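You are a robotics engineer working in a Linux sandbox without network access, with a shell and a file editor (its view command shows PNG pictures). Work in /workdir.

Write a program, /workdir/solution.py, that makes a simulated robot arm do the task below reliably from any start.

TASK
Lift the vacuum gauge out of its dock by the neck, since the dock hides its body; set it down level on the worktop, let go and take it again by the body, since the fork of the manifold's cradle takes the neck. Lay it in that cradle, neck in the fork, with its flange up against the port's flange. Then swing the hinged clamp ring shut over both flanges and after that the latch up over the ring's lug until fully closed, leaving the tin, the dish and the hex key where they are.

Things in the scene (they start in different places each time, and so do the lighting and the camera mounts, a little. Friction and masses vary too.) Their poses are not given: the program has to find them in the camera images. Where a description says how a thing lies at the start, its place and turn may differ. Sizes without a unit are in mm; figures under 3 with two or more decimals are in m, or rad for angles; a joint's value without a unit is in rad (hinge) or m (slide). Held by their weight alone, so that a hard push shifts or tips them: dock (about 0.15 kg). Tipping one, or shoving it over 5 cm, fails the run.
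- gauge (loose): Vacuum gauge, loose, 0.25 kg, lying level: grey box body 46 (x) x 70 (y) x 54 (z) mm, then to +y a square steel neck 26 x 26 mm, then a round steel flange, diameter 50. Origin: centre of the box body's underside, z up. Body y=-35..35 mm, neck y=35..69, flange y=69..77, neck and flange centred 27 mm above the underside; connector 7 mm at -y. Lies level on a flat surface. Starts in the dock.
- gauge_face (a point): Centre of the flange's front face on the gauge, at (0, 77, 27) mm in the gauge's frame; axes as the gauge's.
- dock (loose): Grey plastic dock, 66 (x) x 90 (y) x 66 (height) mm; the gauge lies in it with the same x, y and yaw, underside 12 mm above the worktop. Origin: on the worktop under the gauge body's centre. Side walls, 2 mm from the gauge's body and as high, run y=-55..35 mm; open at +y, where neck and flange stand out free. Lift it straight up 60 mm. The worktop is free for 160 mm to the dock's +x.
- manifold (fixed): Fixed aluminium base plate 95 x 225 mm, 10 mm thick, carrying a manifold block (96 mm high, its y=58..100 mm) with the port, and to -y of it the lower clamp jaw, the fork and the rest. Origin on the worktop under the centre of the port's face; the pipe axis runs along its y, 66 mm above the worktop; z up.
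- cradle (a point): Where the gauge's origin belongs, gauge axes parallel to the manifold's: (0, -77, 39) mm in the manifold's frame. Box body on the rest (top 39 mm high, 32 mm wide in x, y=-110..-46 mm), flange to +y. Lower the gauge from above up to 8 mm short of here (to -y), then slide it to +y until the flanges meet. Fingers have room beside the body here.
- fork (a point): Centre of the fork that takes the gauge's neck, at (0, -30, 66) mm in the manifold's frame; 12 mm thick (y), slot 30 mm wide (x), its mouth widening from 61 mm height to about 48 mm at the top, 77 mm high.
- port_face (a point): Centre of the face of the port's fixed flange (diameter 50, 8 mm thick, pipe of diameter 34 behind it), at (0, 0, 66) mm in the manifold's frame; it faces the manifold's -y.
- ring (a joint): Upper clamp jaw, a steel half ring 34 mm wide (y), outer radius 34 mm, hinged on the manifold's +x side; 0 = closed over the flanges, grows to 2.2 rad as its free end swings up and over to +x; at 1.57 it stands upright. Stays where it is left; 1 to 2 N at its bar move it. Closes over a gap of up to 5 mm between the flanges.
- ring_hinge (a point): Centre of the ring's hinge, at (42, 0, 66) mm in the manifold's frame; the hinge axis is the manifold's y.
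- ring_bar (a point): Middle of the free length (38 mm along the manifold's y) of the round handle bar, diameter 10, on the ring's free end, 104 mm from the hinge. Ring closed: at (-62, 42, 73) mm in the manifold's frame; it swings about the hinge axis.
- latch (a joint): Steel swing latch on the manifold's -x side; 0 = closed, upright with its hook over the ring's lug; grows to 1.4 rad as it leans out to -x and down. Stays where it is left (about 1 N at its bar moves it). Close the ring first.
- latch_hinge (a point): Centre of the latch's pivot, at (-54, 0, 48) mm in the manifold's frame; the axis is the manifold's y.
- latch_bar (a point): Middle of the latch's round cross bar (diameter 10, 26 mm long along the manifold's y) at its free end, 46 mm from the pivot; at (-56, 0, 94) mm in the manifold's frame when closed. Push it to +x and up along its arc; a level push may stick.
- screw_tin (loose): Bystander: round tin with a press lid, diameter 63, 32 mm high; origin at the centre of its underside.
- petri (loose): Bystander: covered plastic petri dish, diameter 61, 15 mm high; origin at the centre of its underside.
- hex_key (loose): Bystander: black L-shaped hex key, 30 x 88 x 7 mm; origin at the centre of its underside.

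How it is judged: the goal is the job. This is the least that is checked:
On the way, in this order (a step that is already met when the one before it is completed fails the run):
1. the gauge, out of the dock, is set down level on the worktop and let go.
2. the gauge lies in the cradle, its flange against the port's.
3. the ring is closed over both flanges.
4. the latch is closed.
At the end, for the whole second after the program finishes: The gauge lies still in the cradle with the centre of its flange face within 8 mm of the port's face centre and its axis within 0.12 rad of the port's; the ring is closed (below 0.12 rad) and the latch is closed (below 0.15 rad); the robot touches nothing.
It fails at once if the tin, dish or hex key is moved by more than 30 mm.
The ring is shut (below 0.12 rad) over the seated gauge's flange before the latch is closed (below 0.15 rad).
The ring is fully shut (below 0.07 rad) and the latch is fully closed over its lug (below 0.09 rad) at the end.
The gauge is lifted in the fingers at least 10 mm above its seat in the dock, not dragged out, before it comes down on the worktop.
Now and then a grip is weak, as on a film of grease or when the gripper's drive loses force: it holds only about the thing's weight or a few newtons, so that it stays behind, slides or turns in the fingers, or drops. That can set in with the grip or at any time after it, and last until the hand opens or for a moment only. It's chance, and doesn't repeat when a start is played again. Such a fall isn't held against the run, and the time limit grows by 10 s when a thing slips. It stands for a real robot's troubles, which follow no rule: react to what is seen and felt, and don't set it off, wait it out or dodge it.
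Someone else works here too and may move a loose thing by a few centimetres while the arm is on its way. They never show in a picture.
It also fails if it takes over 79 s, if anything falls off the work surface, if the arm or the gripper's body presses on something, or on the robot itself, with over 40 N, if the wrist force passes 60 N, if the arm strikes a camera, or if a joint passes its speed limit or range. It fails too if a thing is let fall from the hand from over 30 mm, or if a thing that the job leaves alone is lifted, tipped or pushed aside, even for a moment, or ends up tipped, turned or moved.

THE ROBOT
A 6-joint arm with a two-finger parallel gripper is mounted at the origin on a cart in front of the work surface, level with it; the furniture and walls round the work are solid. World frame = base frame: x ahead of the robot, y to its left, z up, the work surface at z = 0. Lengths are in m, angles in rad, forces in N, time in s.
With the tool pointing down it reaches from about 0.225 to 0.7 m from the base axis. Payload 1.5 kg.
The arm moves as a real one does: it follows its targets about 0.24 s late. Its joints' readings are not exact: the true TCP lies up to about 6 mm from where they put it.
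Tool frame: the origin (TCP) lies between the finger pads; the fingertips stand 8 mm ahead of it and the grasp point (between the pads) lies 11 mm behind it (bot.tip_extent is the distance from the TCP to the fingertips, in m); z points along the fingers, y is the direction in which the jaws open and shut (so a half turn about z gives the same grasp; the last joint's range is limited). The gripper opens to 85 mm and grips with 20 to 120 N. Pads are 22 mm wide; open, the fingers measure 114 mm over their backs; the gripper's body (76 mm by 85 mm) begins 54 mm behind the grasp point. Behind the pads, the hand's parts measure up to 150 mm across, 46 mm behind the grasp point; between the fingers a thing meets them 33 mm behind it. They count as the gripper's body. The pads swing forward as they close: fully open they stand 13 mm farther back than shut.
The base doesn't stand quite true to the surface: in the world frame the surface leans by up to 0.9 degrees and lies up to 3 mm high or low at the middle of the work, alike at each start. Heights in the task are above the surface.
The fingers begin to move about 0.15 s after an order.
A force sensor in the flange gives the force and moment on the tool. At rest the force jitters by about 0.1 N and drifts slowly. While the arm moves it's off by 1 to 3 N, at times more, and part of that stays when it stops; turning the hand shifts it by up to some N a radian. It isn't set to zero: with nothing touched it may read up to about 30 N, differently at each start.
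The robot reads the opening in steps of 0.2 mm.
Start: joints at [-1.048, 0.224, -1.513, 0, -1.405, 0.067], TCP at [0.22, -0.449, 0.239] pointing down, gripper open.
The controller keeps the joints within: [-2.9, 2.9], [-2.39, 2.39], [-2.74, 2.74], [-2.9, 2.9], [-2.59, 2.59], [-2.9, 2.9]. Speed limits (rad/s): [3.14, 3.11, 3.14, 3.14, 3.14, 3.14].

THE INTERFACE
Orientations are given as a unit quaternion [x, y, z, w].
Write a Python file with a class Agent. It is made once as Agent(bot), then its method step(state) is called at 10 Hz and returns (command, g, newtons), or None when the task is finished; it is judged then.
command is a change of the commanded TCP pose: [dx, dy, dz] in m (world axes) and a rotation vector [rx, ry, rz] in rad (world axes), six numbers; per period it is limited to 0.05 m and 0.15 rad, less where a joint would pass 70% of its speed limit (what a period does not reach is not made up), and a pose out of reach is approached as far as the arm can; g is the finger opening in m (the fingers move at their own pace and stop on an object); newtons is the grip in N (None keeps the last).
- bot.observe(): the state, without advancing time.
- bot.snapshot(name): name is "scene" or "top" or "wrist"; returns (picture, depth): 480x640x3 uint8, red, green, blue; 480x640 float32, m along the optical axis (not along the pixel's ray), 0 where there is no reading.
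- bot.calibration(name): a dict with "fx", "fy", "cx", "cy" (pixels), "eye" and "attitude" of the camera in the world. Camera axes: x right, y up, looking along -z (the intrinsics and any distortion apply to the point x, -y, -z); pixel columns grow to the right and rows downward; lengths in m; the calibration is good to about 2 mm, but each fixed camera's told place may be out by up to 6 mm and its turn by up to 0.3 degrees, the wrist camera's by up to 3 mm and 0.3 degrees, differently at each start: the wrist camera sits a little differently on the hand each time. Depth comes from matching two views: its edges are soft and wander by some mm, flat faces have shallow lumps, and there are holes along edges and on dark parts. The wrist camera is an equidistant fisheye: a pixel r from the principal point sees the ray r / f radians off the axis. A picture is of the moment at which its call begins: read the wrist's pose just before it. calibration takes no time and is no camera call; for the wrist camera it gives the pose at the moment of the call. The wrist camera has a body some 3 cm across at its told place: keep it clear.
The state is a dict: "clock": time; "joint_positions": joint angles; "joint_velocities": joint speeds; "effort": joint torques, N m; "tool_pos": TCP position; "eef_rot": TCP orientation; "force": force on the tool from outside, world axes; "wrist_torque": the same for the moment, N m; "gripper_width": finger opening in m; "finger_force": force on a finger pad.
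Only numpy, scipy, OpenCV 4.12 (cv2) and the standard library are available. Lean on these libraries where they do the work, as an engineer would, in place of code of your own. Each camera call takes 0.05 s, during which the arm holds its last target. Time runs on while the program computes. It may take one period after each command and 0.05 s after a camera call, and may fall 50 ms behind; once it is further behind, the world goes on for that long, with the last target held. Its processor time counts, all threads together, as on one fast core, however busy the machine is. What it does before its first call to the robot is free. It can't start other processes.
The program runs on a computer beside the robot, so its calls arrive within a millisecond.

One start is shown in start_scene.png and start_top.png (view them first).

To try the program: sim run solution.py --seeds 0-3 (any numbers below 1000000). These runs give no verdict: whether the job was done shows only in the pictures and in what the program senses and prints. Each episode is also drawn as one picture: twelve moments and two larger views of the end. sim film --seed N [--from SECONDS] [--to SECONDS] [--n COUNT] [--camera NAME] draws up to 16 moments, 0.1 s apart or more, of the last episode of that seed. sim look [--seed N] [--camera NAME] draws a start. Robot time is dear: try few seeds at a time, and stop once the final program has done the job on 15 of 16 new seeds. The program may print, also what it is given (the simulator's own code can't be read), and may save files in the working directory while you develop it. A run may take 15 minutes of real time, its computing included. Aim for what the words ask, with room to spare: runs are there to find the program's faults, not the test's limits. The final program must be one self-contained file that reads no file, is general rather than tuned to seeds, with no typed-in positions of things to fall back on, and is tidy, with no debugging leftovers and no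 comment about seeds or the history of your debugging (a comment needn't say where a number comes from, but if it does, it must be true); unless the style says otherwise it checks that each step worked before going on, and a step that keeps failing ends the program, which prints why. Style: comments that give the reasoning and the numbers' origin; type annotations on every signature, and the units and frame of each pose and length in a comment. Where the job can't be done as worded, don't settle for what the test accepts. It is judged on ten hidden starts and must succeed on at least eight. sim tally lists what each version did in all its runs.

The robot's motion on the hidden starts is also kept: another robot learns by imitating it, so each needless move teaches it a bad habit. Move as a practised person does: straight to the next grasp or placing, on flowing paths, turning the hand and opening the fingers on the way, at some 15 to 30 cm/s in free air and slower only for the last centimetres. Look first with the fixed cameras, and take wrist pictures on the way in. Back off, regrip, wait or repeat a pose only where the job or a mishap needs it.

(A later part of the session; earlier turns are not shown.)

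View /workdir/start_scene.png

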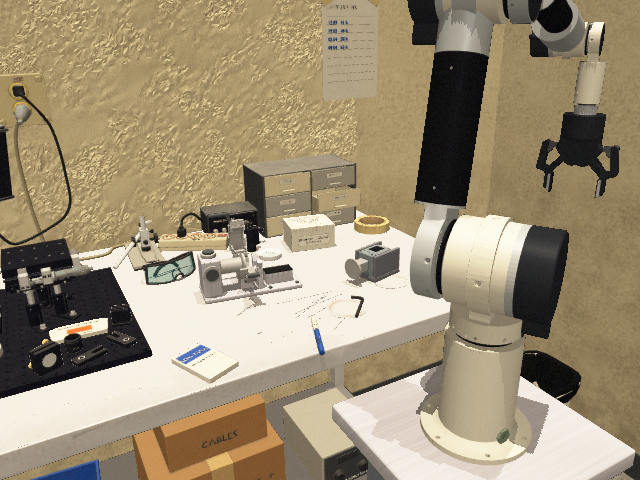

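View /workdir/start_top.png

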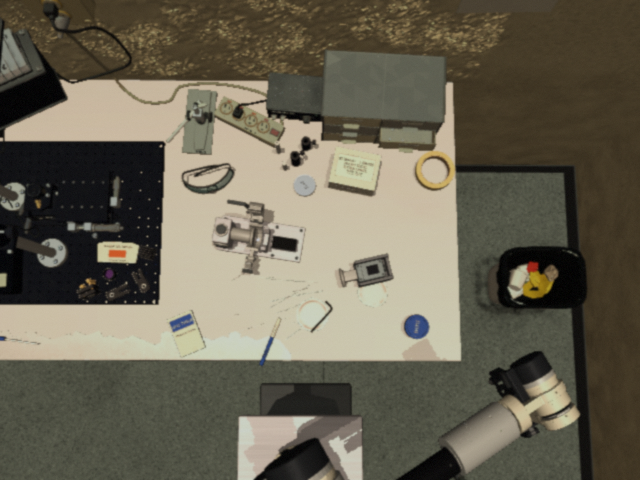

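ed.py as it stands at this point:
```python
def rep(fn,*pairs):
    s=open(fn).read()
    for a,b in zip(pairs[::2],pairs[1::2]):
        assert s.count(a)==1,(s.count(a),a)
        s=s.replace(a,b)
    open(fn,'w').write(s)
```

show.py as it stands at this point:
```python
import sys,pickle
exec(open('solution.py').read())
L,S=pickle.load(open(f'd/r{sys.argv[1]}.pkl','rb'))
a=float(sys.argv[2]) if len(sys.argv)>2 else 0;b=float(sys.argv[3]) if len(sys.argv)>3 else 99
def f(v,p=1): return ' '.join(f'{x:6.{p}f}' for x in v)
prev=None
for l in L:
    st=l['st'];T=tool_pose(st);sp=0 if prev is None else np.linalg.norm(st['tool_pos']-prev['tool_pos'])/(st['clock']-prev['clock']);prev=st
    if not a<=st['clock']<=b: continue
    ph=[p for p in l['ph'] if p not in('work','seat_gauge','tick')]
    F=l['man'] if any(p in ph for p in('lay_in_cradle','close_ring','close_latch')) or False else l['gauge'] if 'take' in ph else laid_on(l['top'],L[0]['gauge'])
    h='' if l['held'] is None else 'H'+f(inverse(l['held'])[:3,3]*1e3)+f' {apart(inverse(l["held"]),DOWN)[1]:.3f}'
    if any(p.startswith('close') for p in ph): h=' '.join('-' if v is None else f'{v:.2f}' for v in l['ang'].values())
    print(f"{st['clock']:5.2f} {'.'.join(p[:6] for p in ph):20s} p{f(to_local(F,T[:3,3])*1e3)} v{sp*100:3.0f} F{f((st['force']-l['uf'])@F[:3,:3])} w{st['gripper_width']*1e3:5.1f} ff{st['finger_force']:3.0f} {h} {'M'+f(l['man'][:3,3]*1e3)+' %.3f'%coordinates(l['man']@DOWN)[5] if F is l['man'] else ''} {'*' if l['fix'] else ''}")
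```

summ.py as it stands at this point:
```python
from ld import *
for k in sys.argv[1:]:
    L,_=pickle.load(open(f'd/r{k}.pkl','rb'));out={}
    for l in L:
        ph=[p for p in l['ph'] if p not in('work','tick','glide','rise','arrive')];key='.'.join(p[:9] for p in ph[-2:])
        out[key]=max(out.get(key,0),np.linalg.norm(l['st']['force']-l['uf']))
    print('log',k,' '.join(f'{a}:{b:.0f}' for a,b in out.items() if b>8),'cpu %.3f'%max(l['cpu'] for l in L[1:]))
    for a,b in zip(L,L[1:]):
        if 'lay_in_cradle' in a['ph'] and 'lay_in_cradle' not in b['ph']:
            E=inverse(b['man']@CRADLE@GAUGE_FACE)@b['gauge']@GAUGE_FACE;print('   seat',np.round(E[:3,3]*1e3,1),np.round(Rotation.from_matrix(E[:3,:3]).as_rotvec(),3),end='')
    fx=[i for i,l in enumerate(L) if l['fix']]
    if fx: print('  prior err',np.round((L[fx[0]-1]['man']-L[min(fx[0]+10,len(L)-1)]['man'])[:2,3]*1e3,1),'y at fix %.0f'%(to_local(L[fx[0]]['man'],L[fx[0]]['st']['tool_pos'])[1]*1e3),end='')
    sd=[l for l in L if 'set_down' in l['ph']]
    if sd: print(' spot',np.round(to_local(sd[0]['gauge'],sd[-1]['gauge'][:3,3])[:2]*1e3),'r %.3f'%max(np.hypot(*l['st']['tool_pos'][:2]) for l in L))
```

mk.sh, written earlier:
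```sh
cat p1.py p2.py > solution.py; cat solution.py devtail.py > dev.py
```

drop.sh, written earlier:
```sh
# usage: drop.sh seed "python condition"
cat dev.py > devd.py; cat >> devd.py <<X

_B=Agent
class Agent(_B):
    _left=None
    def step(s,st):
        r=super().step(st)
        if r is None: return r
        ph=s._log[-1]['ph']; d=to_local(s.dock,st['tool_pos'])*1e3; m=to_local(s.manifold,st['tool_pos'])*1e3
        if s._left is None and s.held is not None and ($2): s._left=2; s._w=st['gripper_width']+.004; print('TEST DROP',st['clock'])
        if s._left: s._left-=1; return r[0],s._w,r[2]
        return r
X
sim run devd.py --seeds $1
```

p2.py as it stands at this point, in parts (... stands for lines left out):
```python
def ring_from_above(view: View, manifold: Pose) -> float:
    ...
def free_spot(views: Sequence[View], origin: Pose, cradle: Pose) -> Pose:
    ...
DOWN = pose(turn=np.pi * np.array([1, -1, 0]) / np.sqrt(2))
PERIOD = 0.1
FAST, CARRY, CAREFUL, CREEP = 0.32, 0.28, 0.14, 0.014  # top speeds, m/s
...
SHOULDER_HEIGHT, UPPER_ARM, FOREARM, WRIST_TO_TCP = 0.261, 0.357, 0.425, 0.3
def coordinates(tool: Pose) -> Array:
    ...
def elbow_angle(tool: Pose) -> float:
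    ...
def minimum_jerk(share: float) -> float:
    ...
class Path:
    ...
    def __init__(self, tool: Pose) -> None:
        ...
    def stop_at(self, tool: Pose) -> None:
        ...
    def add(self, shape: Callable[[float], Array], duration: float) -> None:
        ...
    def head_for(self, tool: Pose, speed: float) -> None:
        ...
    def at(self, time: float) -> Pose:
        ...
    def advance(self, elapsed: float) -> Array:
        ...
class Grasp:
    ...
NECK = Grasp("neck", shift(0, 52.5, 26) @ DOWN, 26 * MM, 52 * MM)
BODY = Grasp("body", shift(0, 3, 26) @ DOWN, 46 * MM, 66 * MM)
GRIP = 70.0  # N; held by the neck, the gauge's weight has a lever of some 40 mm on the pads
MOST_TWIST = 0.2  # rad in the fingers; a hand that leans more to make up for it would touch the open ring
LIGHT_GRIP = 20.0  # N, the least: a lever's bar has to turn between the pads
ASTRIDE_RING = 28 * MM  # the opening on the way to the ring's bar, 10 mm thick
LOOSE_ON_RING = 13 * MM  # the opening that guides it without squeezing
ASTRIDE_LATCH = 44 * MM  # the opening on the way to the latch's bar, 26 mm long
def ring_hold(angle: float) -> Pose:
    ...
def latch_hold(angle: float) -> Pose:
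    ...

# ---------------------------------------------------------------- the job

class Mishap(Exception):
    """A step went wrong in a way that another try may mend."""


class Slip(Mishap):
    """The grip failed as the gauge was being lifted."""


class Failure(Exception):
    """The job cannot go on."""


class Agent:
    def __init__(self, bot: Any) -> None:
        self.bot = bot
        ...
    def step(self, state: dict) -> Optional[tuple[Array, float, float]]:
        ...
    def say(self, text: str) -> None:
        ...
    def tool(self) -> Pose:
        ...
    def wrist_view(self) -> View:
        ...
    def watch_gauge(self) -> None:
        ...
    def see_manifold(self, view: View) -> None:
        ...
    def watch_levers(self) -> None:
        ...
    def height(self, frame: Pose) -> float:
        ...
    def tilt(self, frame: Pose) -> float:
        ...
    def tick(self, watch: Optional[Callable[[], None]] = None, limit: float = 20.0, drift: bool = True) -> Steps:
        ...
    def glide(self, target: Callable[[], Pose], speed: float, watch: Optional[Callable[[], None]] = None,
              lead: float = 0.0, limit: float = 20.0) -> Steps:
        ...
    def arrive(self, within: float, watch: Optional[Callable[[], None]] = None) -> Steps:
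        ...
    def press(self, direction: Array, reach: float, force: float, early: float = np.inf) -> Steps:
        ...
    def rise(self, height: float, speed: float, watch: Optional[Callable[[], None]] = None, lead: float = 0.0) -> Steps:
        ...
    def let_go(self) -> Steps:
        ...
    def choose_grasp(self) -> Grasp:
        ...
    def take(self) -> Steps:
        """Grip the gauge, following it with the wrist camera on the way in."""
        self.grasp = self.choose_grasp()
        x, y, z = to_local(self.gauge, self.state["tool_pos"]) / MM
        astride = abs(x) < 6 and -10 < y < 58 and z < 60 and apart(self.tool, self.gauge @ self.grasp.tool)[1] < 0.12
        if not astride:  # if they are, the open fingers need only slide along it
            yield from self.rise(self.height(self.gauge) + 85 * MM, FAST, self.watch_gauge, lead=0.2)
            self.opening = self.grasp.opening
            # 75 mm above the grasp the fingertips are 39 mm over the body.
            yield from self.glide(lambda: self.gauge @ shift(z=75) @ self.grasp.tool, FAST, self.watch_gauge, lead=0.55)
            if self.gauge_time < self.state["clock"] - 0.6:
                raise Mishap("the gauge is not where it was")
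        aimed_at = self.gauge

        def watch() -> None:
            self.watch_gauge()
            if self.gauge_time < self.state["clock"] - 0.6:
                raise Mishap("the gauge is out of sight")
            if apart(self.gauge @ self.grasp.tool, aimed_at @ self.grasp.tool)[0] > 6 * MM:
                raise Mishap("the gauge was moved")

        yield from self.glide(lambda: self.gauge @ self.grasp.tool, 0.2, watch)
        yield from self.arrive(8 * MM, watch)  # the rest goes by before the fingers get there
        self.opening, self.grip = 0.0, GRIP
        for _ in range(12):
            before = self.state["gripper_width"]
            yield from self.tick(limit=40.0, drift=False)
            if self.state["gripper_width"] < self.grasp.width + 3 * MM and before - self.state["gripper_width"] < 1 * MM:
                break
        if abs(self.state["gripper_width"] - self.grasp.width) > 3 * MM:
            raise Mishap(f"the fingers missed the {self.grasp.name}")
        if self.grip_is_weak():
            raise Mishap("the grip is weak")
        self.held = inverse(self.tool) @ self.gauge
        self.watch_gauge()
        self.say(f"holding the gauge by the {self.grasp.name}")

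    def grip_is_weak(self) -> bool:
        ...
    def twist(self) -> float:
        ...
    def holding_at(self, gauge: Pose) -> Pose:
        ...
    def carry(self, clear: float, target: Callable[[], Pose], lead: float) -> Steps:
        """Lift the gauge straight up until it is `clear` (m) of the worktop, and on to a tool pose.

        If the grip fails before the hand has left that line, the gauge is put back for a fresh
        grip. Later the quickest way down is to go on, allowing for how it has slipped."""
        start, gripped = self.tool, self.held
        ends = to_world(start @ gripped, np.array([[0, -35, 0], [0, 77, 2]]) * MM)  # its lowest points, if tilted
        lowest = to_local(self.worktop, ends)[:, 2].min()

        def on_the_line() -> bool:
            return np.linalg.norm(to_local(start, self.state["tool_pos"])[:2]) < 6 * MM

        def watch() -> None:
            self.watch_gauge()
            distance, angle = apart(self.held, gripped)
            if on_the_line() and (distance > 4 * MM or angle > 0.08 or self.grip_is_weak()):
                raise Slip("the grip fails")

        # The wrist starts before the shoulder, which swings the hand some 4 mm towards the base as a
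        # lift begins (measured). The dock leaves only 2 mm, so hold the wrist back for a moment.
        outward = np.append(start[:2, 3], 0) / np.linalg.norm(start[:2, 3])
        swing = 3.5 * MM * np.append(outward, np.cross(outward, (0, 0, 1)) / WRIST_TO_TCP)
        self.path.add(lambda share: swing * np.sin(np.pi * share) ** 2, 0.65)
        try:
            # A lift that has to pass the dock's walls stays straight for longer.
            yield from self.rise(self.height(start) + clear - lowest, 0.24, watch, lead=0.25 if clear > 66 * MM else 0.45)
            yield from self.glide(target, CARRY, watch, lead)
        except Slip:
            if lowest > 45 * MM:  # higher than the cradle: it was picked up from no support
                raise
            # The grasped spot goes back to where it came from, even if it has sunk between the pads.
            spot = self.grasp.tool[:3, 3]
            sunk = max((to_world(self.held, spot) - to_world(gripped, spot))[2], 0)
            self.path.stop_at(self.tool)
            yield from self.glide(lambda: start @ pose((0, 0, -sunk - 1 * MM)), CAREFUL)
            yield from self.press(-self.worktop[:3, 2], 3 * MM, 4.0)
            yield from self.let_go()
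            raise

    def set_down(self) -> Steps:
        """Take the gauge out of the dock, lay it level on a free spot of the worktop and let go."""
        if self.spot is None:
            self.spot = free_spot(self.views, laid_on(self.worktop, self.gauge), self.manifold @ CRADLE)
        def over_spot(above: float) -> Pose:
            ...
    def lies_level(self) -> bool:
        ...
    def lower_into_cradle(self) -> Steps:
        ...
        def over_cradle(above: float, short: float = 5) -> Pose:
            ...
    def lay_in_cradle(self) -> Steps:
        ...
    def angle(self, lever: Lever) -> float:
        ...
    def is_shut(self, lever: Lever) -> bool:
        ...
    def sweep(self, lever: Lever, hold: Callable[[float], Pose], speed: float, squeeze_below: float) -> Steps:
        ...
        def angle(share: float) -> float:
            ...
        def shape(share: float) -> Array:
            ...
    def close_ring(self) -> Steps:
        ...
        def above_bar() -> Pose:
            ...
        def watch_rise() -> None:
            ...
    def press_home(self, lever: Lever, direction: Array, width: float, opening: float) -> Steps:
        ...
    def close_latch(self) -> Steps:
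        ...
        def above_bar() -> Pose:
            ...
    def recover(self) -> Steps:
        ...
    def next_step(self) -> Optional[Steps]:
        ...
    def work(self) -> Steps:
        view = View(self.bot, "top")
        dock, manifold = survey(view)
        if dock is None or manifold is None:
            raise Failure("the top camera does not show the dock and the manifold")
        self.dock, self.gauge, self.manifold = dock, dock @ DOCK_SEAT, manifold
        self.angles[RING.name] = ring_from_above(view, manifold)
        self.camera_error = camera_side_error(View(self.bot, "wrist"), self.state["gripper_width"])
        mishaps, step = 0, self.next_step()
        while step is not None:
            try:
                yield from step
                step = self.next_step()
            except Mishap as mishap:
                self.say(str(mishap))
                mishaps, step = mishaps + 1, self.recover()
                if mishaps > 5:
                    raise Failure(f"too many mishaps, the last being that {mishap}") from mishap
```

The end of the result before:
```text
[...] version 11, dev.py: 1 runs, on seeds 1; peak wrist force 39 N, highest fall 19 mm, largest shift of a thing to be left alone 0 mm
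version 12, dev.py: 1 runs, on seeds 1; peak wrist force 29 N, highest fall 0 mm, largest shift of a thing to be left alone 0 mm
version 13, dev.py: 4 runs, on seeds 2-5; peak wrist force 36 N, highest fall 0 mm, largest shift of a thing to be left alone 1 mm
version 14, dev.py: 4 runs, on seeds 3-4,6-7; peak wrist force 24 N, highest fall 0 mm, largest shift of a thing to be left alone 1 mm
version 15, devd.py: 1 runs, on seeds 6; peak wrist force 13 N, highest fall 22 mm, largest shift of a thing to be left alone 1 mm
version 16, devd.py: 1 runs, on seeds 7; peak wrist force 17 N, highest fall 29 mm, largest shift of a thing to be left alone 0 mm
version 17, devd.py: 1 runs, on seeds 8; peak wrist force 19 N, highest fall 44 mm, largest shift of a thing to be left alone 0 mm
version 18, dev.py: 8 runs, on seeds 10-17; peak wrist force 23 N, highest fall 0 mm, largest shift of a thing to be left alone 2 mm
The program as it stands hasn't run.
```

```bash
cd /workdir && cat > e.py <<'E'
from ed import rep
rep('p2.py','''        def on_the_line() -> bool:
            return np.linalg.norm(to_local(start, self.state["tool_pos"])[:2]) < 6 * MM

        def watch() -> None:
            self.watch_gauge()
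            distance, angle = apart(self.held, gripped)
            if on_the_line() and (distance > 4 * MM or angle > 0.08 or self.grip_is_weak()):
                raise Slip("the grip fails")

''','''        def can_go_back() -> bool:
            # A gauge that was higher than the cradle has no support to go back to.
            return lowest < 45 * MM and np.linalg.norm(to_local(start, self.state["tool_pos"])[:2]) < 6 * MM

''','''        try:
            # A lift that has to pass the dock's walls stays straight for longer.
            yield from self.rise(self.height(start) + clear - lowest, 0.24, watch, lead=0.25 if clear > 66 * MM else 0.45)
            yield from self.glide(target, CARRY, watch, lead)
        except Slip:
            if lowest > 45 * MM:  # higher than the cradle: it was picked up from no support
                raise
            # The grasped spot goes back to where it came from, even if it has sunk between the pads.
            spot = self.grasp.tool[:3, 3]
            sunk = max((to_world(self.held, spot) - to_world(gripped, spot))[2], 0)
            self.path.stop_at(self.tool)
            yield from self.glide(lambda: start @ pose((0, 0, -sunk - 1 * MM)), CAREFUL)
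            yield from self.press(-self.worktop[:3, 2], 3 * MM, 4.0)
            yield from self.let_go()
            raise
''','''        # A lift that has to pass the dock's walls stays straight for longer.
        lift = self.rise(self.height(start) + clear - lowest, 0.24, self.watch_gauge, lead=0.25 if clear > 66 * MM else 0.45)
        for _ in chain(lift, self.glide(target, CARRY, self.watch_gauge, lead)):
            distance, angle = apart(self.held, gripped)
            if can_go_back() and (distance > 4 * MM or angle > 0.08 or self.grip_is_weak()):
                yield from self.put_back(start, gripped)
                raise Mishap("the grip failed, so the gauge was put back")
            yield

    def put_back(self, start: Pose, gripped: Pose) -> Steps:
        """Lower the gauge to where the tool, at `start`, had it at `gripped` (tool frame), and let go."""
        # The grasped spot goes back to where it came from, even if it has sunk between the pads.
        spot = self.grasp.tool[:3, 3]
        sunk = max((to_world(self.held, spot) - to_world(gripped, spot))[2], 0)
        self.path.stop_at(self.tool)
        yield from self.glide(lambda: start @ pose((0, 0, -sunk - 1 * MM)), CAREFUL)
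        yield from self.press(-self.worktop[:3, 2], 3 * MM, 4.0)
        yield from self.let_go()
''','''class Slip(Mishap):
    """The grip failed as the gauge was being lifted."""


''','','''if not astride:  # if they are, the open fingers need only slide along it''','''if not astride:  # fingers that are already astride the gauge need only slide along it''',
'if mishaps > 5:','if mishaps > 6:')
E
python3 e.py && sh mk.sh && cat > move.sh <<'E'
# usage: move.sh seed time dx dy : until `time` the gauge appears dx,dy (mm) away from where it is
cat dev.py > devm.py; cat >> devm.py <<X

_off=shift($3,$4); _now=[0]
_fg=find_gauge; _sv=survey
def find_gauge(view,guess):
    if _now[0]<$2:
        g=_fg(view,guess@inverse(_off)); return None if g is None else g@_off
    return _fg(view,guess)
def survey(view):
    d,m=_sv(view); return d@_off,m
_B=Agent
class Agent(_B):
    def step(s,st):
        _now[0]=st['clock']; return super().step(st)
X
sim run devm.py --seeds $1
E
python3 show.py 20 0 4.5
```

```text
 0.00 take.glide           p-291.0 -186.7  226.7 v  0 F   0.0    0.0    0.0 w 85.4 ff  0   
 0.36 take.glide           p-291.0 -186.7  226.7 v  0 F   0.1   -0.0   -0.1 w 85.4 ff  0   
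 0.51 take.glide           p-291.0 -186.7  226.7 v  0 F  -0.2    0.1    0.0 w 73.3 ff  0   
 0.61 take.glide           p-294.0 -168.9  222.8 v  1 F  -0.1   -0.0    0.2 w 59.0 ff  0   
 0.76 take.glide           p-288.1 -164.5  220.6 v  5 F  -0.1   -0.0   -0.1 w 52.0 ff  0   
 0.86 take.glide           p-281.2 -161.5  216.5 v  9 F  -0.1   -0.0   -0.1 w 52.0 ff  0   
 1.01 take.glide           p-265.1 -154.7  211.6 v 12 F  -0.1   -0.4   -0.2 w 52.0 ff  0   
 1.11 take.glide           p-250.8 -147.2  206.3 v 17 F   0.1   -0.1    0.3 w 52.0 ff  0   
 1.26 take.glide           p-224.9 -127.2  195.6 v 23 F   0.1    0.4    0.2 w 52.0 ff  0   
 1.36 take.glide           p-205.3 -115.3  188.0 v 25 F   0.3   -0.2    0.7 w 52.0 ff  0   
 1.51 take.glide           p-174.4  -90.4  175.2 v 28 F   0.3   -0.2   -0.5 w 52.0 ff  0   
 1.61 take.glide           p-153.7  -75.3  167.1 v 28 F  -0.4    0.0    0.0 w 52.0 ff  0   
 1.76 take.glide           p-121.5  -48.8  153.5 v 29 F  -0.3    0.4    0.0 w 52.0 ff  0   
 1.86 take.glide           p-100.8  -31.2  146.1 v 28 F   0.3   -0.0   -0.2 w 52.0 ff  0   
 2.01 take.glide           p -69.3   -6.4  135.4 v 28 F   0.1    0.1   -0.3 w 52.0 ff  0   
 2.11 take.glide           p -52.1    7.7  128.4 v 24 F   0.3    0.1   -0.4 w 52.0 ff  0   
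 2.26 take.glide           p -29.8   26.5  118.7 v 21 F  -0.1    0.1    0.1 w 52.0 ff  0   
 2.36 take.glide           p -19.4   35.8  114.0 v 15 F  -0.1   -0.2    0.2 w 52.0 ff  0   
 2.51 take.glide           p  -8.7   45.6  106.3 v 11 F  -0.0    0.4    0.3 w 52.0 ff  0   
 2.61 take.glide           p  -3.2   47.6   99.3 v  9 F   0.4   -0.1    0.4 w 52.0 ff  0   
 2.76 take.glide           p  -1.0   50.3   78.8 v 14 F  -0.2    0.4   -0.8 w 52.0 ff  0   
 2.86 take.glide           p   0.5   50.9   63.3 v 16 F   0.2   -0.3    0.4 w 52.0 ff  0   
 3.01 take.arrive          p   0.0   51.8   41.3 v 15 F  -0.0    0.0   -0.5 w 52.0 ff  0   
 3.11 take                 p  -0.1   51.9   33.7 v  8 F  -0.3   -0.2   -0.0 w 52.0 ff  0   
 3.26 take                 p   0.1   51.8   29.2 v  3 F  -0.0    0.3    0.7 w 52.0 ff  0   
 3.36 take                 p   0.1   51.8   28.1 v  1 F  -0.1    0.2    0.3 w 46.1 ff  0   
 3.46 take                 p   0.1   51.8   27.5 v  1 F  -0.0    0.3    0.9 w 31.2 ff  0   
 3.56 take                 p   0.1   51.8   27.4 v  0 F   0.1    1.8   13.9 w 24.6 ff 71   
 3.66 set_do.carry.rise.glide p   4.0   38.9   40.0 v  0 F  -0.4    1.2   13.8 w 24.6 ff 71 H  -0.2   51.8   27.3 0.005  
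 3.81 set_do.carry.rise.glide p   4.0   38.9   40.0 v  0 F  -0.1    0.6   12.6 w 24.6 ff 71 H  -0.2   51.8   27.3 0.005  
 3.91 set_do.carry.rise.glide p   4.0   38.9   40.0 v  0 F  -0.1    0.0   11.5 w 24.6 ff 71 H  -0.2   51.8   27.3 0.005  
 4.06 set_do.carry.rise.glide p   2.3   40.0   44.8 v  4 F   0.1   -0.3   -4.8 w 24.6 ff 69 H  -0.2   51.8   27.3 0.005  
 4.16 set_do.carry.glide   p   1.9   40.0   58.3 v 13 F   0.1    0.1   -2.4 w 24.6 ff 69 H  -0.2   52.0   27.8 0.006  
 4.31 set_do.carry.glide   p   3.9   38.5   85.8 v 18 F  -0.1    0.1   -0.6 w 24.6 ff 69 H  -0.2   52.0   27.8 0.006  
 4.41 set_do.carry.glide   p   4.4   38.5   99.7 v 14 F  -0.3   -0.3   -0.4 w 24.6 ff 69 H  -0.2   51.9   27.7 0.005
```

```bash
cd /workdir && sh move.sh 12 2.3 30 -20; sh move.sh 14 0.1 -30 30
```

```text
seed 12: ran (25.87 s, 0.07 s of it while the program computed)
  peaks (forces smoothed over 0.04 s; joint_speed as a share of its limit): {'wrist_N': 20.26, 'joint_speed': 0.39}
  printed:
    log 27
      4.2 s  holding the gauge by the neck
      5.7 s  the grip failed, so the gauge was put back
      7.0 s  holding the gauge by the neck
      9.7 s  the gauge lies on the worktop
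     10.9 s  holding the gauge by the body
     15.6 s  the gauge is seated
     21.3 s  the ring is shut
     24.4 s  the latch is shut
    {'ring': -5.551115123125783e-17, 'latch': 0.00999999999999994}
seed 12 drawn, picture: /workdir/pics/film_42_12.png
1 run
seed 14: ran (23.57 s, 0.17 s of it while the program computed)
  peaks (forces smoothed over 0.04 s; joint_speed as a share of its limit): {'wrist_N': 30.27, 'joint_speed': 0.39}
  printed:
    log 28
      4.4 s  holding the gauge by the neck
      7.1 s  the gauge lies on the worktop
      8.3 s  holding the gauge by the body
     13.1 s  the gauge is seated
     18.9 s  the ring is shut
     22.1 s  the latch is shut
    {'ring': -5.551115123125783e-17, 'latch': -0.020000000000000046}
seed 14 drawn, picture: /workdir/pics/film_43_14.png
1 run
```

```bash
cd /workdir && python3 show.py 27 2 8
```

```text
 2.02 take.glide           p -90.7  -52.0  142.3 v 27 F   0.5    0.1    0.1 w 52.0 ff  0   
 2.17 take.glide           p -65.3  -22.3  131.2 v 27 F   0.3    0.5   -0.2 w 52.0 ff  0   
 2.27 take.glide           p -51.8   -6.4  126.6 v 23 F   0.1   -0.1    0.0 w 52.0 ff  0   
 2.42 take.glide           p -33.0   16.2  117.9 v 20 F  -0.1   -0.4   -0.8 w 52.0 ff  0   
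 2.52 take.glide           p   6.4    7.6  114.0 v 15 F   0.2   -0.3    0.6 w 52.0 ff  0   
 2.67 take.glide           p  17.7   20.4  108.5 v 12 F   0.1    0.5    0.0 w 52.0 ff  0   
 2.77 take.glide           p  21.4   26.3  105.9 v  8 F  -0.5   -0.4   -0.2 w 52.0 ff  0   
 2.92 take.glide           p  20.5   35.8  102.5 v  7 F   0.3    0.1    0.2 w 52.0 ff  0   
 3.02 take.glide           p  13.3   42.0   99.0 v 10 F  -0.2    0.1   -0.1 w 52.0 ff  0   
 3.17 take.glide           p   5.2   48.6   90.5 v  9 F  -0.0    0.2    0.4 w 52.0 ff  0   
 3.27 take.glide           p   4.7   50.2   81.3 v  9 F  -0.0   -0.2    0.4 w 52.0 ff  0   
 3.42 take.glide           p   3.1   51.2   58.0 v 16 F   0.4    0.2   -0.4 w 52.0 ff  0   
 3.52 take.arrive          p   2.3   51.6   44.7 v 13 F  -0.3    0.2    0.1 w 52.0 ff  0   
 3.67 take                 p   1.0   51.8   32.5 v  8 F   0.1   -0.1   -0.1 w 52.0 ff  0   
 3.77 take                 p   0.9   52.1   29.6 v  3 F  -0.3   -0.1   -0.3 w 52.0 ff  0   
 3.88 take                 p   0.8   52.2   28.3 v  1 F   0.2    0.0   -0.6 w 46.1 ff  0   
 3.98 take                 p   0.7   52.3   27.7 v  1 F  -0.2   -0.0   -0.1 w 31.2 ff  0   
 4.08 take                 p   0.8   52.3   27.7 v  0 F  -1.1    1.3   13.1 w 24.5 ff 71   
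 4.17 set_do.carry         p -22.7   68.3   40.0 v  0 F  -1.1    0.4   12.5 w 24.5 ff 71 H  -0.1   52.3   27.5 0.009  
 4.33 set_do.carry         p -22.8   68.3   39.9 v  0 F  -0.5    0.6    4.6 w 24.5 ff 71 H  -0.1   52.3   27.5 0.009  
 4.42 set_do.carry         p -22.7   68.4   39.8 v  0 F  -0.2    0.3    3.4 w 24.5 ff 71 H   0.1   52.1   27.2 0.002  
 4.58 set_do.carry         p -24.1   68.4   43.7 v  3 F   0.6   -0.6   -4.0 w 24.5 ff 69 H   0.1   52.1   27.2 0.002  
 4.67 set_do.carry.put_ba.glide p -25.1   68.5   57.1 v 13 F  -0.3    0.1   -4.3 w 24.3 ff 69 H  -0.2   51.8   28.6 0.063  
 4.83 set_do.carry.put_ba.glide p -21.7   68.5   85.2 v 19 F   0.3   -0.7    0.2 w 24.3 ff 69 H  -0.2   51.8   28.6 0.063  
 4.92 set_do.carry.put_ba.glide p -20.9   68.5   86.2 v  1 F  -0.2    0.3   -0.1 w 24.3 ff 69 H  -0.2   51.8   28.6 0.063  
 5.03 set_do.carry.put_ba.glide p -20.3   68.6   74.4 v 12 F   0.4    0.2   -1.2 w 24.3 ff 69 H  -0.2   51.8   28.6 0.063  
 5.12 set_do.carry.put_ba.press p -22.7   68.8   60.4 v 14 F  -0.4   -0.4   -1.7 w 24.3 ff 69 H  -0.2   51.8   28.6 0.063  
 5.22 set_do.carry.put_ba.press p -23.1   68.9   51.1 v  9 F  -0.3    0.5   -1.2 w 24.3 ff 69 H  -0.2   51.8   28.6 0.063  
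 5.33 set_do.carry.put_ba.press p -22.7   68.9   46.1 v  5 F  -0.2    0.4   -1.1 w 24.3 ff 69 H  -0.2   51.8   28.6 0.063  
 5.42 set_do.carry.put_ba.let_go p -22.1   68.9   44.0 v  2 F  -1.7    2.4    9.6 w 24.3 ff 70   
 5.53 set_do.carry.put_ba.let_go p -21.6   68.9   43.3 v  1 F  -2.0    3.0   13.4 w 24.5 ff 71   
 5.62 set_do.carry.put_ba.let_go p -21.7   68.9   43.1 v  0 F   0.4    0.2    2.1 w 30.4 ff  0   
 5.72 recove               p -21.8   68.9   43.0 v  0 F   0.0    0.0    0.0 w 45.1 ff  0   
 5.83 recove               p -21.9   68.9   43.0 v  0 F   0.1   -0.0   -0.0 w 59.8 ff  0   
 5.92 recove               p -21.8   68.9   43.0 v  0 F   0.1    0.0   -0.0 w 65.9 ff  0   
 6.03 recove               p -21.8   68.8   43.0 v  0 F  -0.1    0.0   -0.1 w 65.9 ff  0   
 6.12 take.glide           p  -0.3   50.9   30.9 v  0 F   0.0    0.0    0.0 w 65.9 ff  0   
 6.28 take.glide           p  -0.3   50.9   30.9 v  0 F  -0.1   -0.1    0.0 w 65.9 ff  0   
 6.38 take                 p  -0.3   50.9   30.9 v  0 F  -0.0    0.0    0.1 w 65.9 ff  0   
 6.53 take                 p  -0.5   50.9   30.3 v  0 F  -0.0   -0.3    0.1 w 65.9 ff  0   
 6.62 take                 p  -1.2   51.2   28.6 v  2 F   0.1   -0.4   -0.3 w 60.2 ff  0   
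 6.72 take                 p  -1.7   51.7   27.2 v  2 F  -0.0   -0.4    0.2 w 45.4 ff  0   
 6.83 take                 p  -1.2   51.9   26.6 v  1 F  -0.2   -0.2    0.2 w 30.2 ff  0   
 6.92 take                 p  -0.9   52.0   26.7 v  0 F  -1.2    0.3   13.3 w 24.5 ff 70   
 7.03 set_do.carry         p -22.4   69.7   39.0 v  0 F  -1.1    0.4   13.4 w 24.5 ff 70 H  -0.1   51.9   26.6 0.008  
 7.17 set_do.carry         p -22.4   69.7   39.0 v  0 F  -0.4    0.1   12.2 w 24.5 ff 70 H  -0.1   51.9   26.6 0.008  
 7.28 set_do.carry         p -22.4   69.7   39.1 v  0 F  -2.2   -0.3    8.3 w 24.5 ff 70 H  -0.1   52.0   26.7 0.008  
 7.42 set_do.carry         p -22.5   69.7   43.6 v  3 F   0.7   -0.4   -4.4 w 24.5 ff 69 H  -0.1   52.0   26.7 0.008  
 7.53 set_do.carry         p -21.3   69.8   58.4 v 15 F   0.3    0.2   -3.9 w 24.5 ff 69 H  -0.1   52.1   27.0 0.007  
 7.67 set_do.carry         p -19.0   69.8   86.9 v 19 F   0.0   -0.1   -1.7 w 24.5 ff 69 H  -0.1   52.1   27.0 0.007  
 7.78 set_do.carry         p -18.3   69.7  100.7 v 14 F  -0.1    0.2   -0.8 w 24.5 ff 69 H  -0.1   52.1   27.0 0.007  
 7.92 set_do.carry         p  -9.0   69.1  118.0 v 13 F  -0.4    0.1    0.2 w 24.5 ff 69 H  -0.1   52.1   27.0 0.007
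```

```bash
cd /workdir && sh drop.sh 13 "'lay_in_cradle' in ph and 'carry' in ph and st['tool_pos'][2]>0.06"; sh move.sh 12 3.0 10 25
```

```text
seed 13: ran (25.33 s, 0.08 s of it while the program computed)
  peaks (forces smoothed over 0.04 s; joint_speed as a share of its limit): {'wrist_N': 17.65, 'joint_speed': 0.38}
  printed:
    log 29
      4.2 s  holding the gauge by the neck
      6.9 s  the gauge lies on the worktop
      8.1 s  holding the gauge by the body
    TEST DROP 8.7333
      9.3 s  the gauge dropped
     11.0 s  holding the gauge by the body
     14.6 s  the gauge is seated
     20.7 s  the ring is shut
     23.8 s  the latch is shut
    {'ring': -5.551115123125783e-17, 'latch': -5.551115123125783e-17}
seed 13 drawn, picture: /workdir/pics/film_44_13.png
1 run
seed 12: ran (26.57 s, 0.12 s of it while the program computed)
  peaks (forces smoothed over 0.04 s; joint_speed as a share of its limit): {'wrist_N': 22.8, 'joint_speed': 0.38}
  printed:
    log 30
      3.1 s  the gauge was moved
      4.9 s  holding the gauge by the neck
      6.5 s  the grip failed, so the gauge was put back
      7.8 s  holding the gauge by the neck
     10.5 s  the gauge lies on the worktop
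     11.7 s  holding the gauge by the body
     16.3 s  the gauge is seated
     22.0 s  the ring is shut
     25.1 s  the latch is shut
    {'ring': -5.551115123125783e-17, 'latch': 0.00999999999999994}
seed 12 drawn, picture: /workdir/pics/film_45_12.png
1 run
```

```bash
cd /workdir && python3 show.py 30 2.7 8.6; python3 summ.py 18 19 20 21 22 23 24 25 26 | cut -c1-250
```

```text
 2.72 take.glide           p -17.1   30.8  110.9 v 15 F   0.1    0.5   -0.1 w 52.0 ff  0   
 2.82 take.glide           p -11.8   38.8  108.4 v 10 F  -0.1   -0.1   -0.1 w 52.0 ff  0   
 2.97 take.glide           p  -4.9   46.8  103.7 v  8 F   0.0   -0.1    0.1 w 52.0 ff  0   
 3.07 recove               p   5.7   45.8  109.5 v  8 F  -0.2   -0.1    0.4 w 52.0 ff  0   
 3.22 recove               p  10.0   47.5   93.8 v 11 F   0.1    0.0   -0.6 w 52.0 ff  0   
 3.32 recove               p   8.6   47.5   91.5 v  3 F   0.2    0.0   -0.2 w 52.0 ff  0   
 3.42 recove               p   6.0   47.3   96.8 v  6 F   0.1    0.1    0.2 w 52.0 ff  0   
 3.52 take.glide           p   7.4   75.9   90.3 v  6 F   0.0    0.0    0.0 w 52.0 ff  0   
 3.67 take.glide           p   7.9   75.9   95.0 v  3 F   0.5    0.0    0.2 w 52.0 ff  0   
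 3.77 take.glide           p   7.7   74.0   95.7 v  2 F   0.0   -0.0   -0.1 w 52.0 ff  0   
 3.92 take.glide           p   6.7   64.9   92.1 v  7 F  -0.0    0.4   -0.0 w 52.0 ff  0   
 4.02 take.glide           p   5.8   59.2   81.7 v 12 F   0.3    0.2    0.8 w 52.0 ff  0   
 4.17 take.glide           p   2.5   54.1   56.6 v 17 F  -0.4   -0.2   -0.6 w 52.0 ff  0   
 4.27 take.arrive          p   1.7   53.1   43.7 v 13 F  -0.1    0.1   -0.3 w 52.0 ff  0   
 4.42 take                 p   0.7   52.6   32.1 v  8 F   0.2   -0.1   -0.1 w 52.0 ff  0   
 4.52 take                 p   0.7   52.4   29.3 v  3 F   0.1   -0.2    0.1 w 52.0 ff  0   
 4.62 take                 p   0.7   52.3   28.2 v  1 F  -0.3   -0.4    0.2 w 46.1 ff  0   
 4.72 take                 p   0.5   52.1   27.5 v  1 F  -0.1    0.0    0.1 w 31.2 ff  0   
 4.82 take                 p   0.6   52.1   27.5 v  0 F  -0.6    1.8   13.5 w 24.5 ff 71   
 4.92 set_do.carry         p  -2.6   23.1   39.8 v  0 F  -0.4    1.1   12.9 w 24.5 ff 71 H  -0.0   52.1   27.4 0.008  
 5.07 set_do.carry         p  -2.6   23.1   39.8 v  0 F  -0.2    0.5   11.8 w 24.5 ff 71 H  -0.0   52.1   27.4 0.008  
 5.17 set_do.carry         p  -2.6   23.1   39.8 v  0 F  -0.0    0.3   10.9 w 24.5 ff 71 H  -0.0   52.1   27.4 0.007  
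 5.32 set_do.carry         p  -3.8   23.1   43.5 v  3 F   0.4   -0.7   -4.0 w 24.5 ff 68 H  -0.0   52.1   27.4 0.007  
 5.42 set_do.carry.put_ba.glide p  -5.2   23.1   56.6 v 13 F  -0.6    0.1   -4.2 w 24.3 ff 70 H  -0.2   51.8   28.8 0.058  
 5.57 set_do.carry.put_ba.glide p  -1.8   22.8   84.7 v 19 F   0.2   -0.1   -0.1 w 24.3 ff 70 H  -0.2   51.8   28.8 0.058  
 5.67 set_do.carry.put_ba.glide p  -0.9   22.7   85.7 v  1 F   0.2   -0.4   -0.4 w 24.3 ff 70 H  -0.2   51.8   28.8 0.058  
 5.77 set_do.carry.put_ba.glide p  -0.4   22.8   73.9 v 12 F   0.3    0.1   -0.8 w 24.3 ff 70 H  -0.2   51.8   28.8 0.058  
 5.87 set_do.carry.put_ba.press p  -2.8   23.0   59.9 v 14 F   0.3   -0.5   -0.5 w 24.3 ff 70 H  -0.2   51.8   28.8 0.058  
 5.97 set_do.carry.put_ba.press p  -3.2   23.1   50.8 v  9 F   0.3    0.5   -0.8 w 24.3 ff 70 H  -0.2   51.8   28.8 0.058  
 6.07 set_do.carry.put_ba.press p  -2.7   23.1   46.1 v  5 F   0.3    0.7   -0.5 w 24.3 ff 70 H  -0.2   51.8   28.8 0.058  
 6.17 set_do.carry.put_ba.let_go p  -2.2   23.1   44.0 v  2 F  -1.7    2.3    9.1 w 24.3 ff 71   
 6.27 set_do.carry.put_ba.let_go p  -1.7   23.1   43.3 v  1 F  -2.4    2.6   12.5 w 24.3 ff 71   
 6.37 set_do.carry.put_ba.let_go p  -1.8   23.0   43.1 v  0 F   0.2   -0.0    2.2 w 30.2 ff  0   
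 6.47 recove               p  -1.9   23.0   43.1 v  0 F   0.0    0.0    0.0 w 45.1 ff  0   
 6.57 recove               p  -1.9   23.0   43.1 v  0 F   0.0   -0.1   -0.1 w 59.8 ff  0   
 6.67 recove               p  -1.9   23.0   43.1 v  0 F   0.2   -0.1   -0.0 w 65.9 ff  0   
 6.77 recove               p  -1.8   22.7   43.1 v  0 F   0.1    0.1    0.2 w 65.9 ff  0   
 6.87 take.glide           p  -0.0   50.9   30.9 v  0 F   0.0    0.0    0.0 w 65.9 ff  0   
 7.02 take.glide           p  -0.0   50.8   30.9 v  0 F   0.0    0.3    0.1 w 65.9 ff  0   
 7.12 take                 p   0.0   50.9   30.9 v  0 F   0.2   -0.0   -0.0 w 65.9 ff  0   
 7.27 take                 p  -0.1   50.9   30.6 v  0 F  -0.5   -0.0    0.0 w 65.9 ff  0   
 7.37 take                 p  -0.7   50.9   29.1 v  2 F  -0.4   -0.2   -0.2 w 60.2 ff  0   
 7.47 take                 p  -0.7   50.9   27.8 v  1 F   0.1   -0.4   -0.1 w 45.4 ff  0   
 7.57 take                 p  -0.5   50.9   27.1 v  1 F   0.1   -0.2   -0.0 w 30.2 ff  0   
 7.67 take                 p  -0.2   50.9   27.2 v  0 F  -1.9    1.7   13.8 w 24.5 ff 71   
 7.77 set_do.carry         p  -2.1   22.7   39.5 v  0 F  -1.5    1.9   13.7 w 24.5 ff 71 H  -0.1   50.8   27.1 0.004  
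 7.92 set_do.carry         p  -2.1   22.7   39.5 v  0 F  -0.9    1.0   12.9 w 24.5 ff 71 H  -0.1   50.8   27.1 0.004  
 8.02 set_do.carry         p  -2.1   22.7   39.5 v  0 F  -0.2    0.5   11.7 w 24.5 ff 71 H  -0.1   50.8   27.1 0.004  
 8.17 set_do.carry         p  -3.4   22.7   43.2 v  3 F   0.4   -0.4   -6.1 w 24.5 ff 69 H  -0.1   50.8   27.1 0.004  
 8.27 set_do.carry         p  -2.8   22.6   57.5 v 14 F   0.7   -0.7   -4.4 w 24.5 ff 69 H  -0.2   51.0   27.5 0.005  
 8.42 set_do.carry         p   0.0   22.6   86.5 v 19 F  -0.2    0.0   -1.4 w 24.5 ff 69 H  -0.2   51.0   27.5 0.005  
 8.52 set_do.carry         p   0.6   22.8  100.3 v 14 F  -0.3   -0.2   -1.4 w 24.5 ff 69 H  -0.2   51.0   27.4 0.004  
log 18 take:28 set_down.carry:11 set_down.let_go:22 cpu 0.046
   seat [  23.6 -118.7  -30.7] [ 0.006 -0.456  0.025]  prior err [ 0.3 -3.1] y at fix -137 spot [-84.  70.] r 0.662
log 19 take:28 set_down.carry:13 carry.let_go:23 set_down.let_go:21 lay_in_cr.press:13 lay_in_cr.let_go:15 press_hom.press:15 close_rin.press_hom:11 close_lat:17 close_lat.sweep:10 close_lat.press_hom:15 cpu 0.044
   seat [ -20.3 -146.   -38.6] [-0.001 -0.003 -0.101]   seat [ 1.6 -0.7  0.3] [-0.    -0.    -0.006]  prior err [0.3 1.2] y at fix -119 spot [121. -90.] r 0.683
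log 20 take:25 set_down.carry:14 set_down.let_go:26 lay_in_cr.press:19 lay_in_cr.let_go:15 close_rin.sweep:9 press_hom.press:14 close_rin.press_hom:17 close_lat:24 close_lat.sweep:13 close_lat.press_hom:14 cpu 0.045
   seat [ 0.9 -0.7  0.4] [-0.   -0.   -0.01]  prior err [-1.1 -0.4] y at fix -152 spot [125. -41.] r 0.616
log 21 take:24 set_down.carry:11 set_down.let_go:12 lay_in_cr.press:29 lay_in_cr.let_go:16 close_rin.sweep:8 press_hom.press:17 close_rin.press_hom:15 close_lat:21 close_lat.sweep:13 close_lat.press_hom:17 cpu 0.047
   seat [ 0.1 -0.7  0.2] [-0.    -0.    -0.007]  prior err [ 1.3 -2.4] y at fix -151 spot [120.  -5.] r 0.689
log 22 take:28 set_down.carry:13 set_down.let_go:17 lay_in_cr.press:14 lay_in_cr.let_go:15 press_hom.press:10 close_rin.press_hom:11 close_lat:18 close_lat.sweep:14 close_lat.press_hom:15 cpu 0.043
   seat [ 0.  -0.6  0.1] [-0.     0.    -0.008]  prior err [ 1.3 -0.2] y at fix -116 spot [120.  -5.] r 0.709
log 23 take:23 set_down.carry:11 lay_in_cr.press:22 lay_in_cr.let_go:15 press_hom.press:16 close_rin.press_hom:14 close_lat:20 close_lat.sweep:11 close_lat.press_hom:15 cpu 0.038
   seat [ 1.1 -0.8  0.8] [-0.     0.    -0.007]  prior err [-1.7 -3.3] y at fix -119 spot [121.  -0.] r 0.683
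log 24 take:27 set_down.carry:12 set_down.let_go:26 lay_in_cr.press:18 lay_in_cr.let_go:16 close_rin.sweep:8 press_hom.press:11 close_rin.press_hom:13 close_lat:18 close_lat.sweep:12 close_lat.press_hom:13 cpu 0.048
   seat [ 0.3 -0.5  0.4] [-0.    -0.    -0.004]  prior err [-0.9 -1.8] y at fix -88 spot [-100.   30.] r 0.679
log 25 take:24 set_down.carry:11 set_down.let_go:17 lay_in_cr.press:18 lay_in_cr.let_go:12 close_rin.sweep:8 press_hom.press:18 close_rin.press_hom:14 close_lat:21 close_lat.sweep:13 close_lat.press_hom:17 cpu 0.037
   seat [ 1.  -0.8  0.6] [ 0. -0. -0.]  prior err [-2.1 -1.1] y at fix -140 spot [121.  14.] r 0.697
log 26 take:30 set_down.carry:14 set_down.let_go:25 lay_in_cr.press:18 lay_in_cr.let_go:14 press_hom.press:12 close_rin.press_hom:15 close_lat:21 close_lat.sweep:14 close_lat.press_hom:17 cpu 0.043
   seat [ 0.7 -0.7  0.4] [-0.     0.    -0.006]  prior err [ 3.5 -0.2] y at fix -118 spot [126. -20.] r 0.593
```

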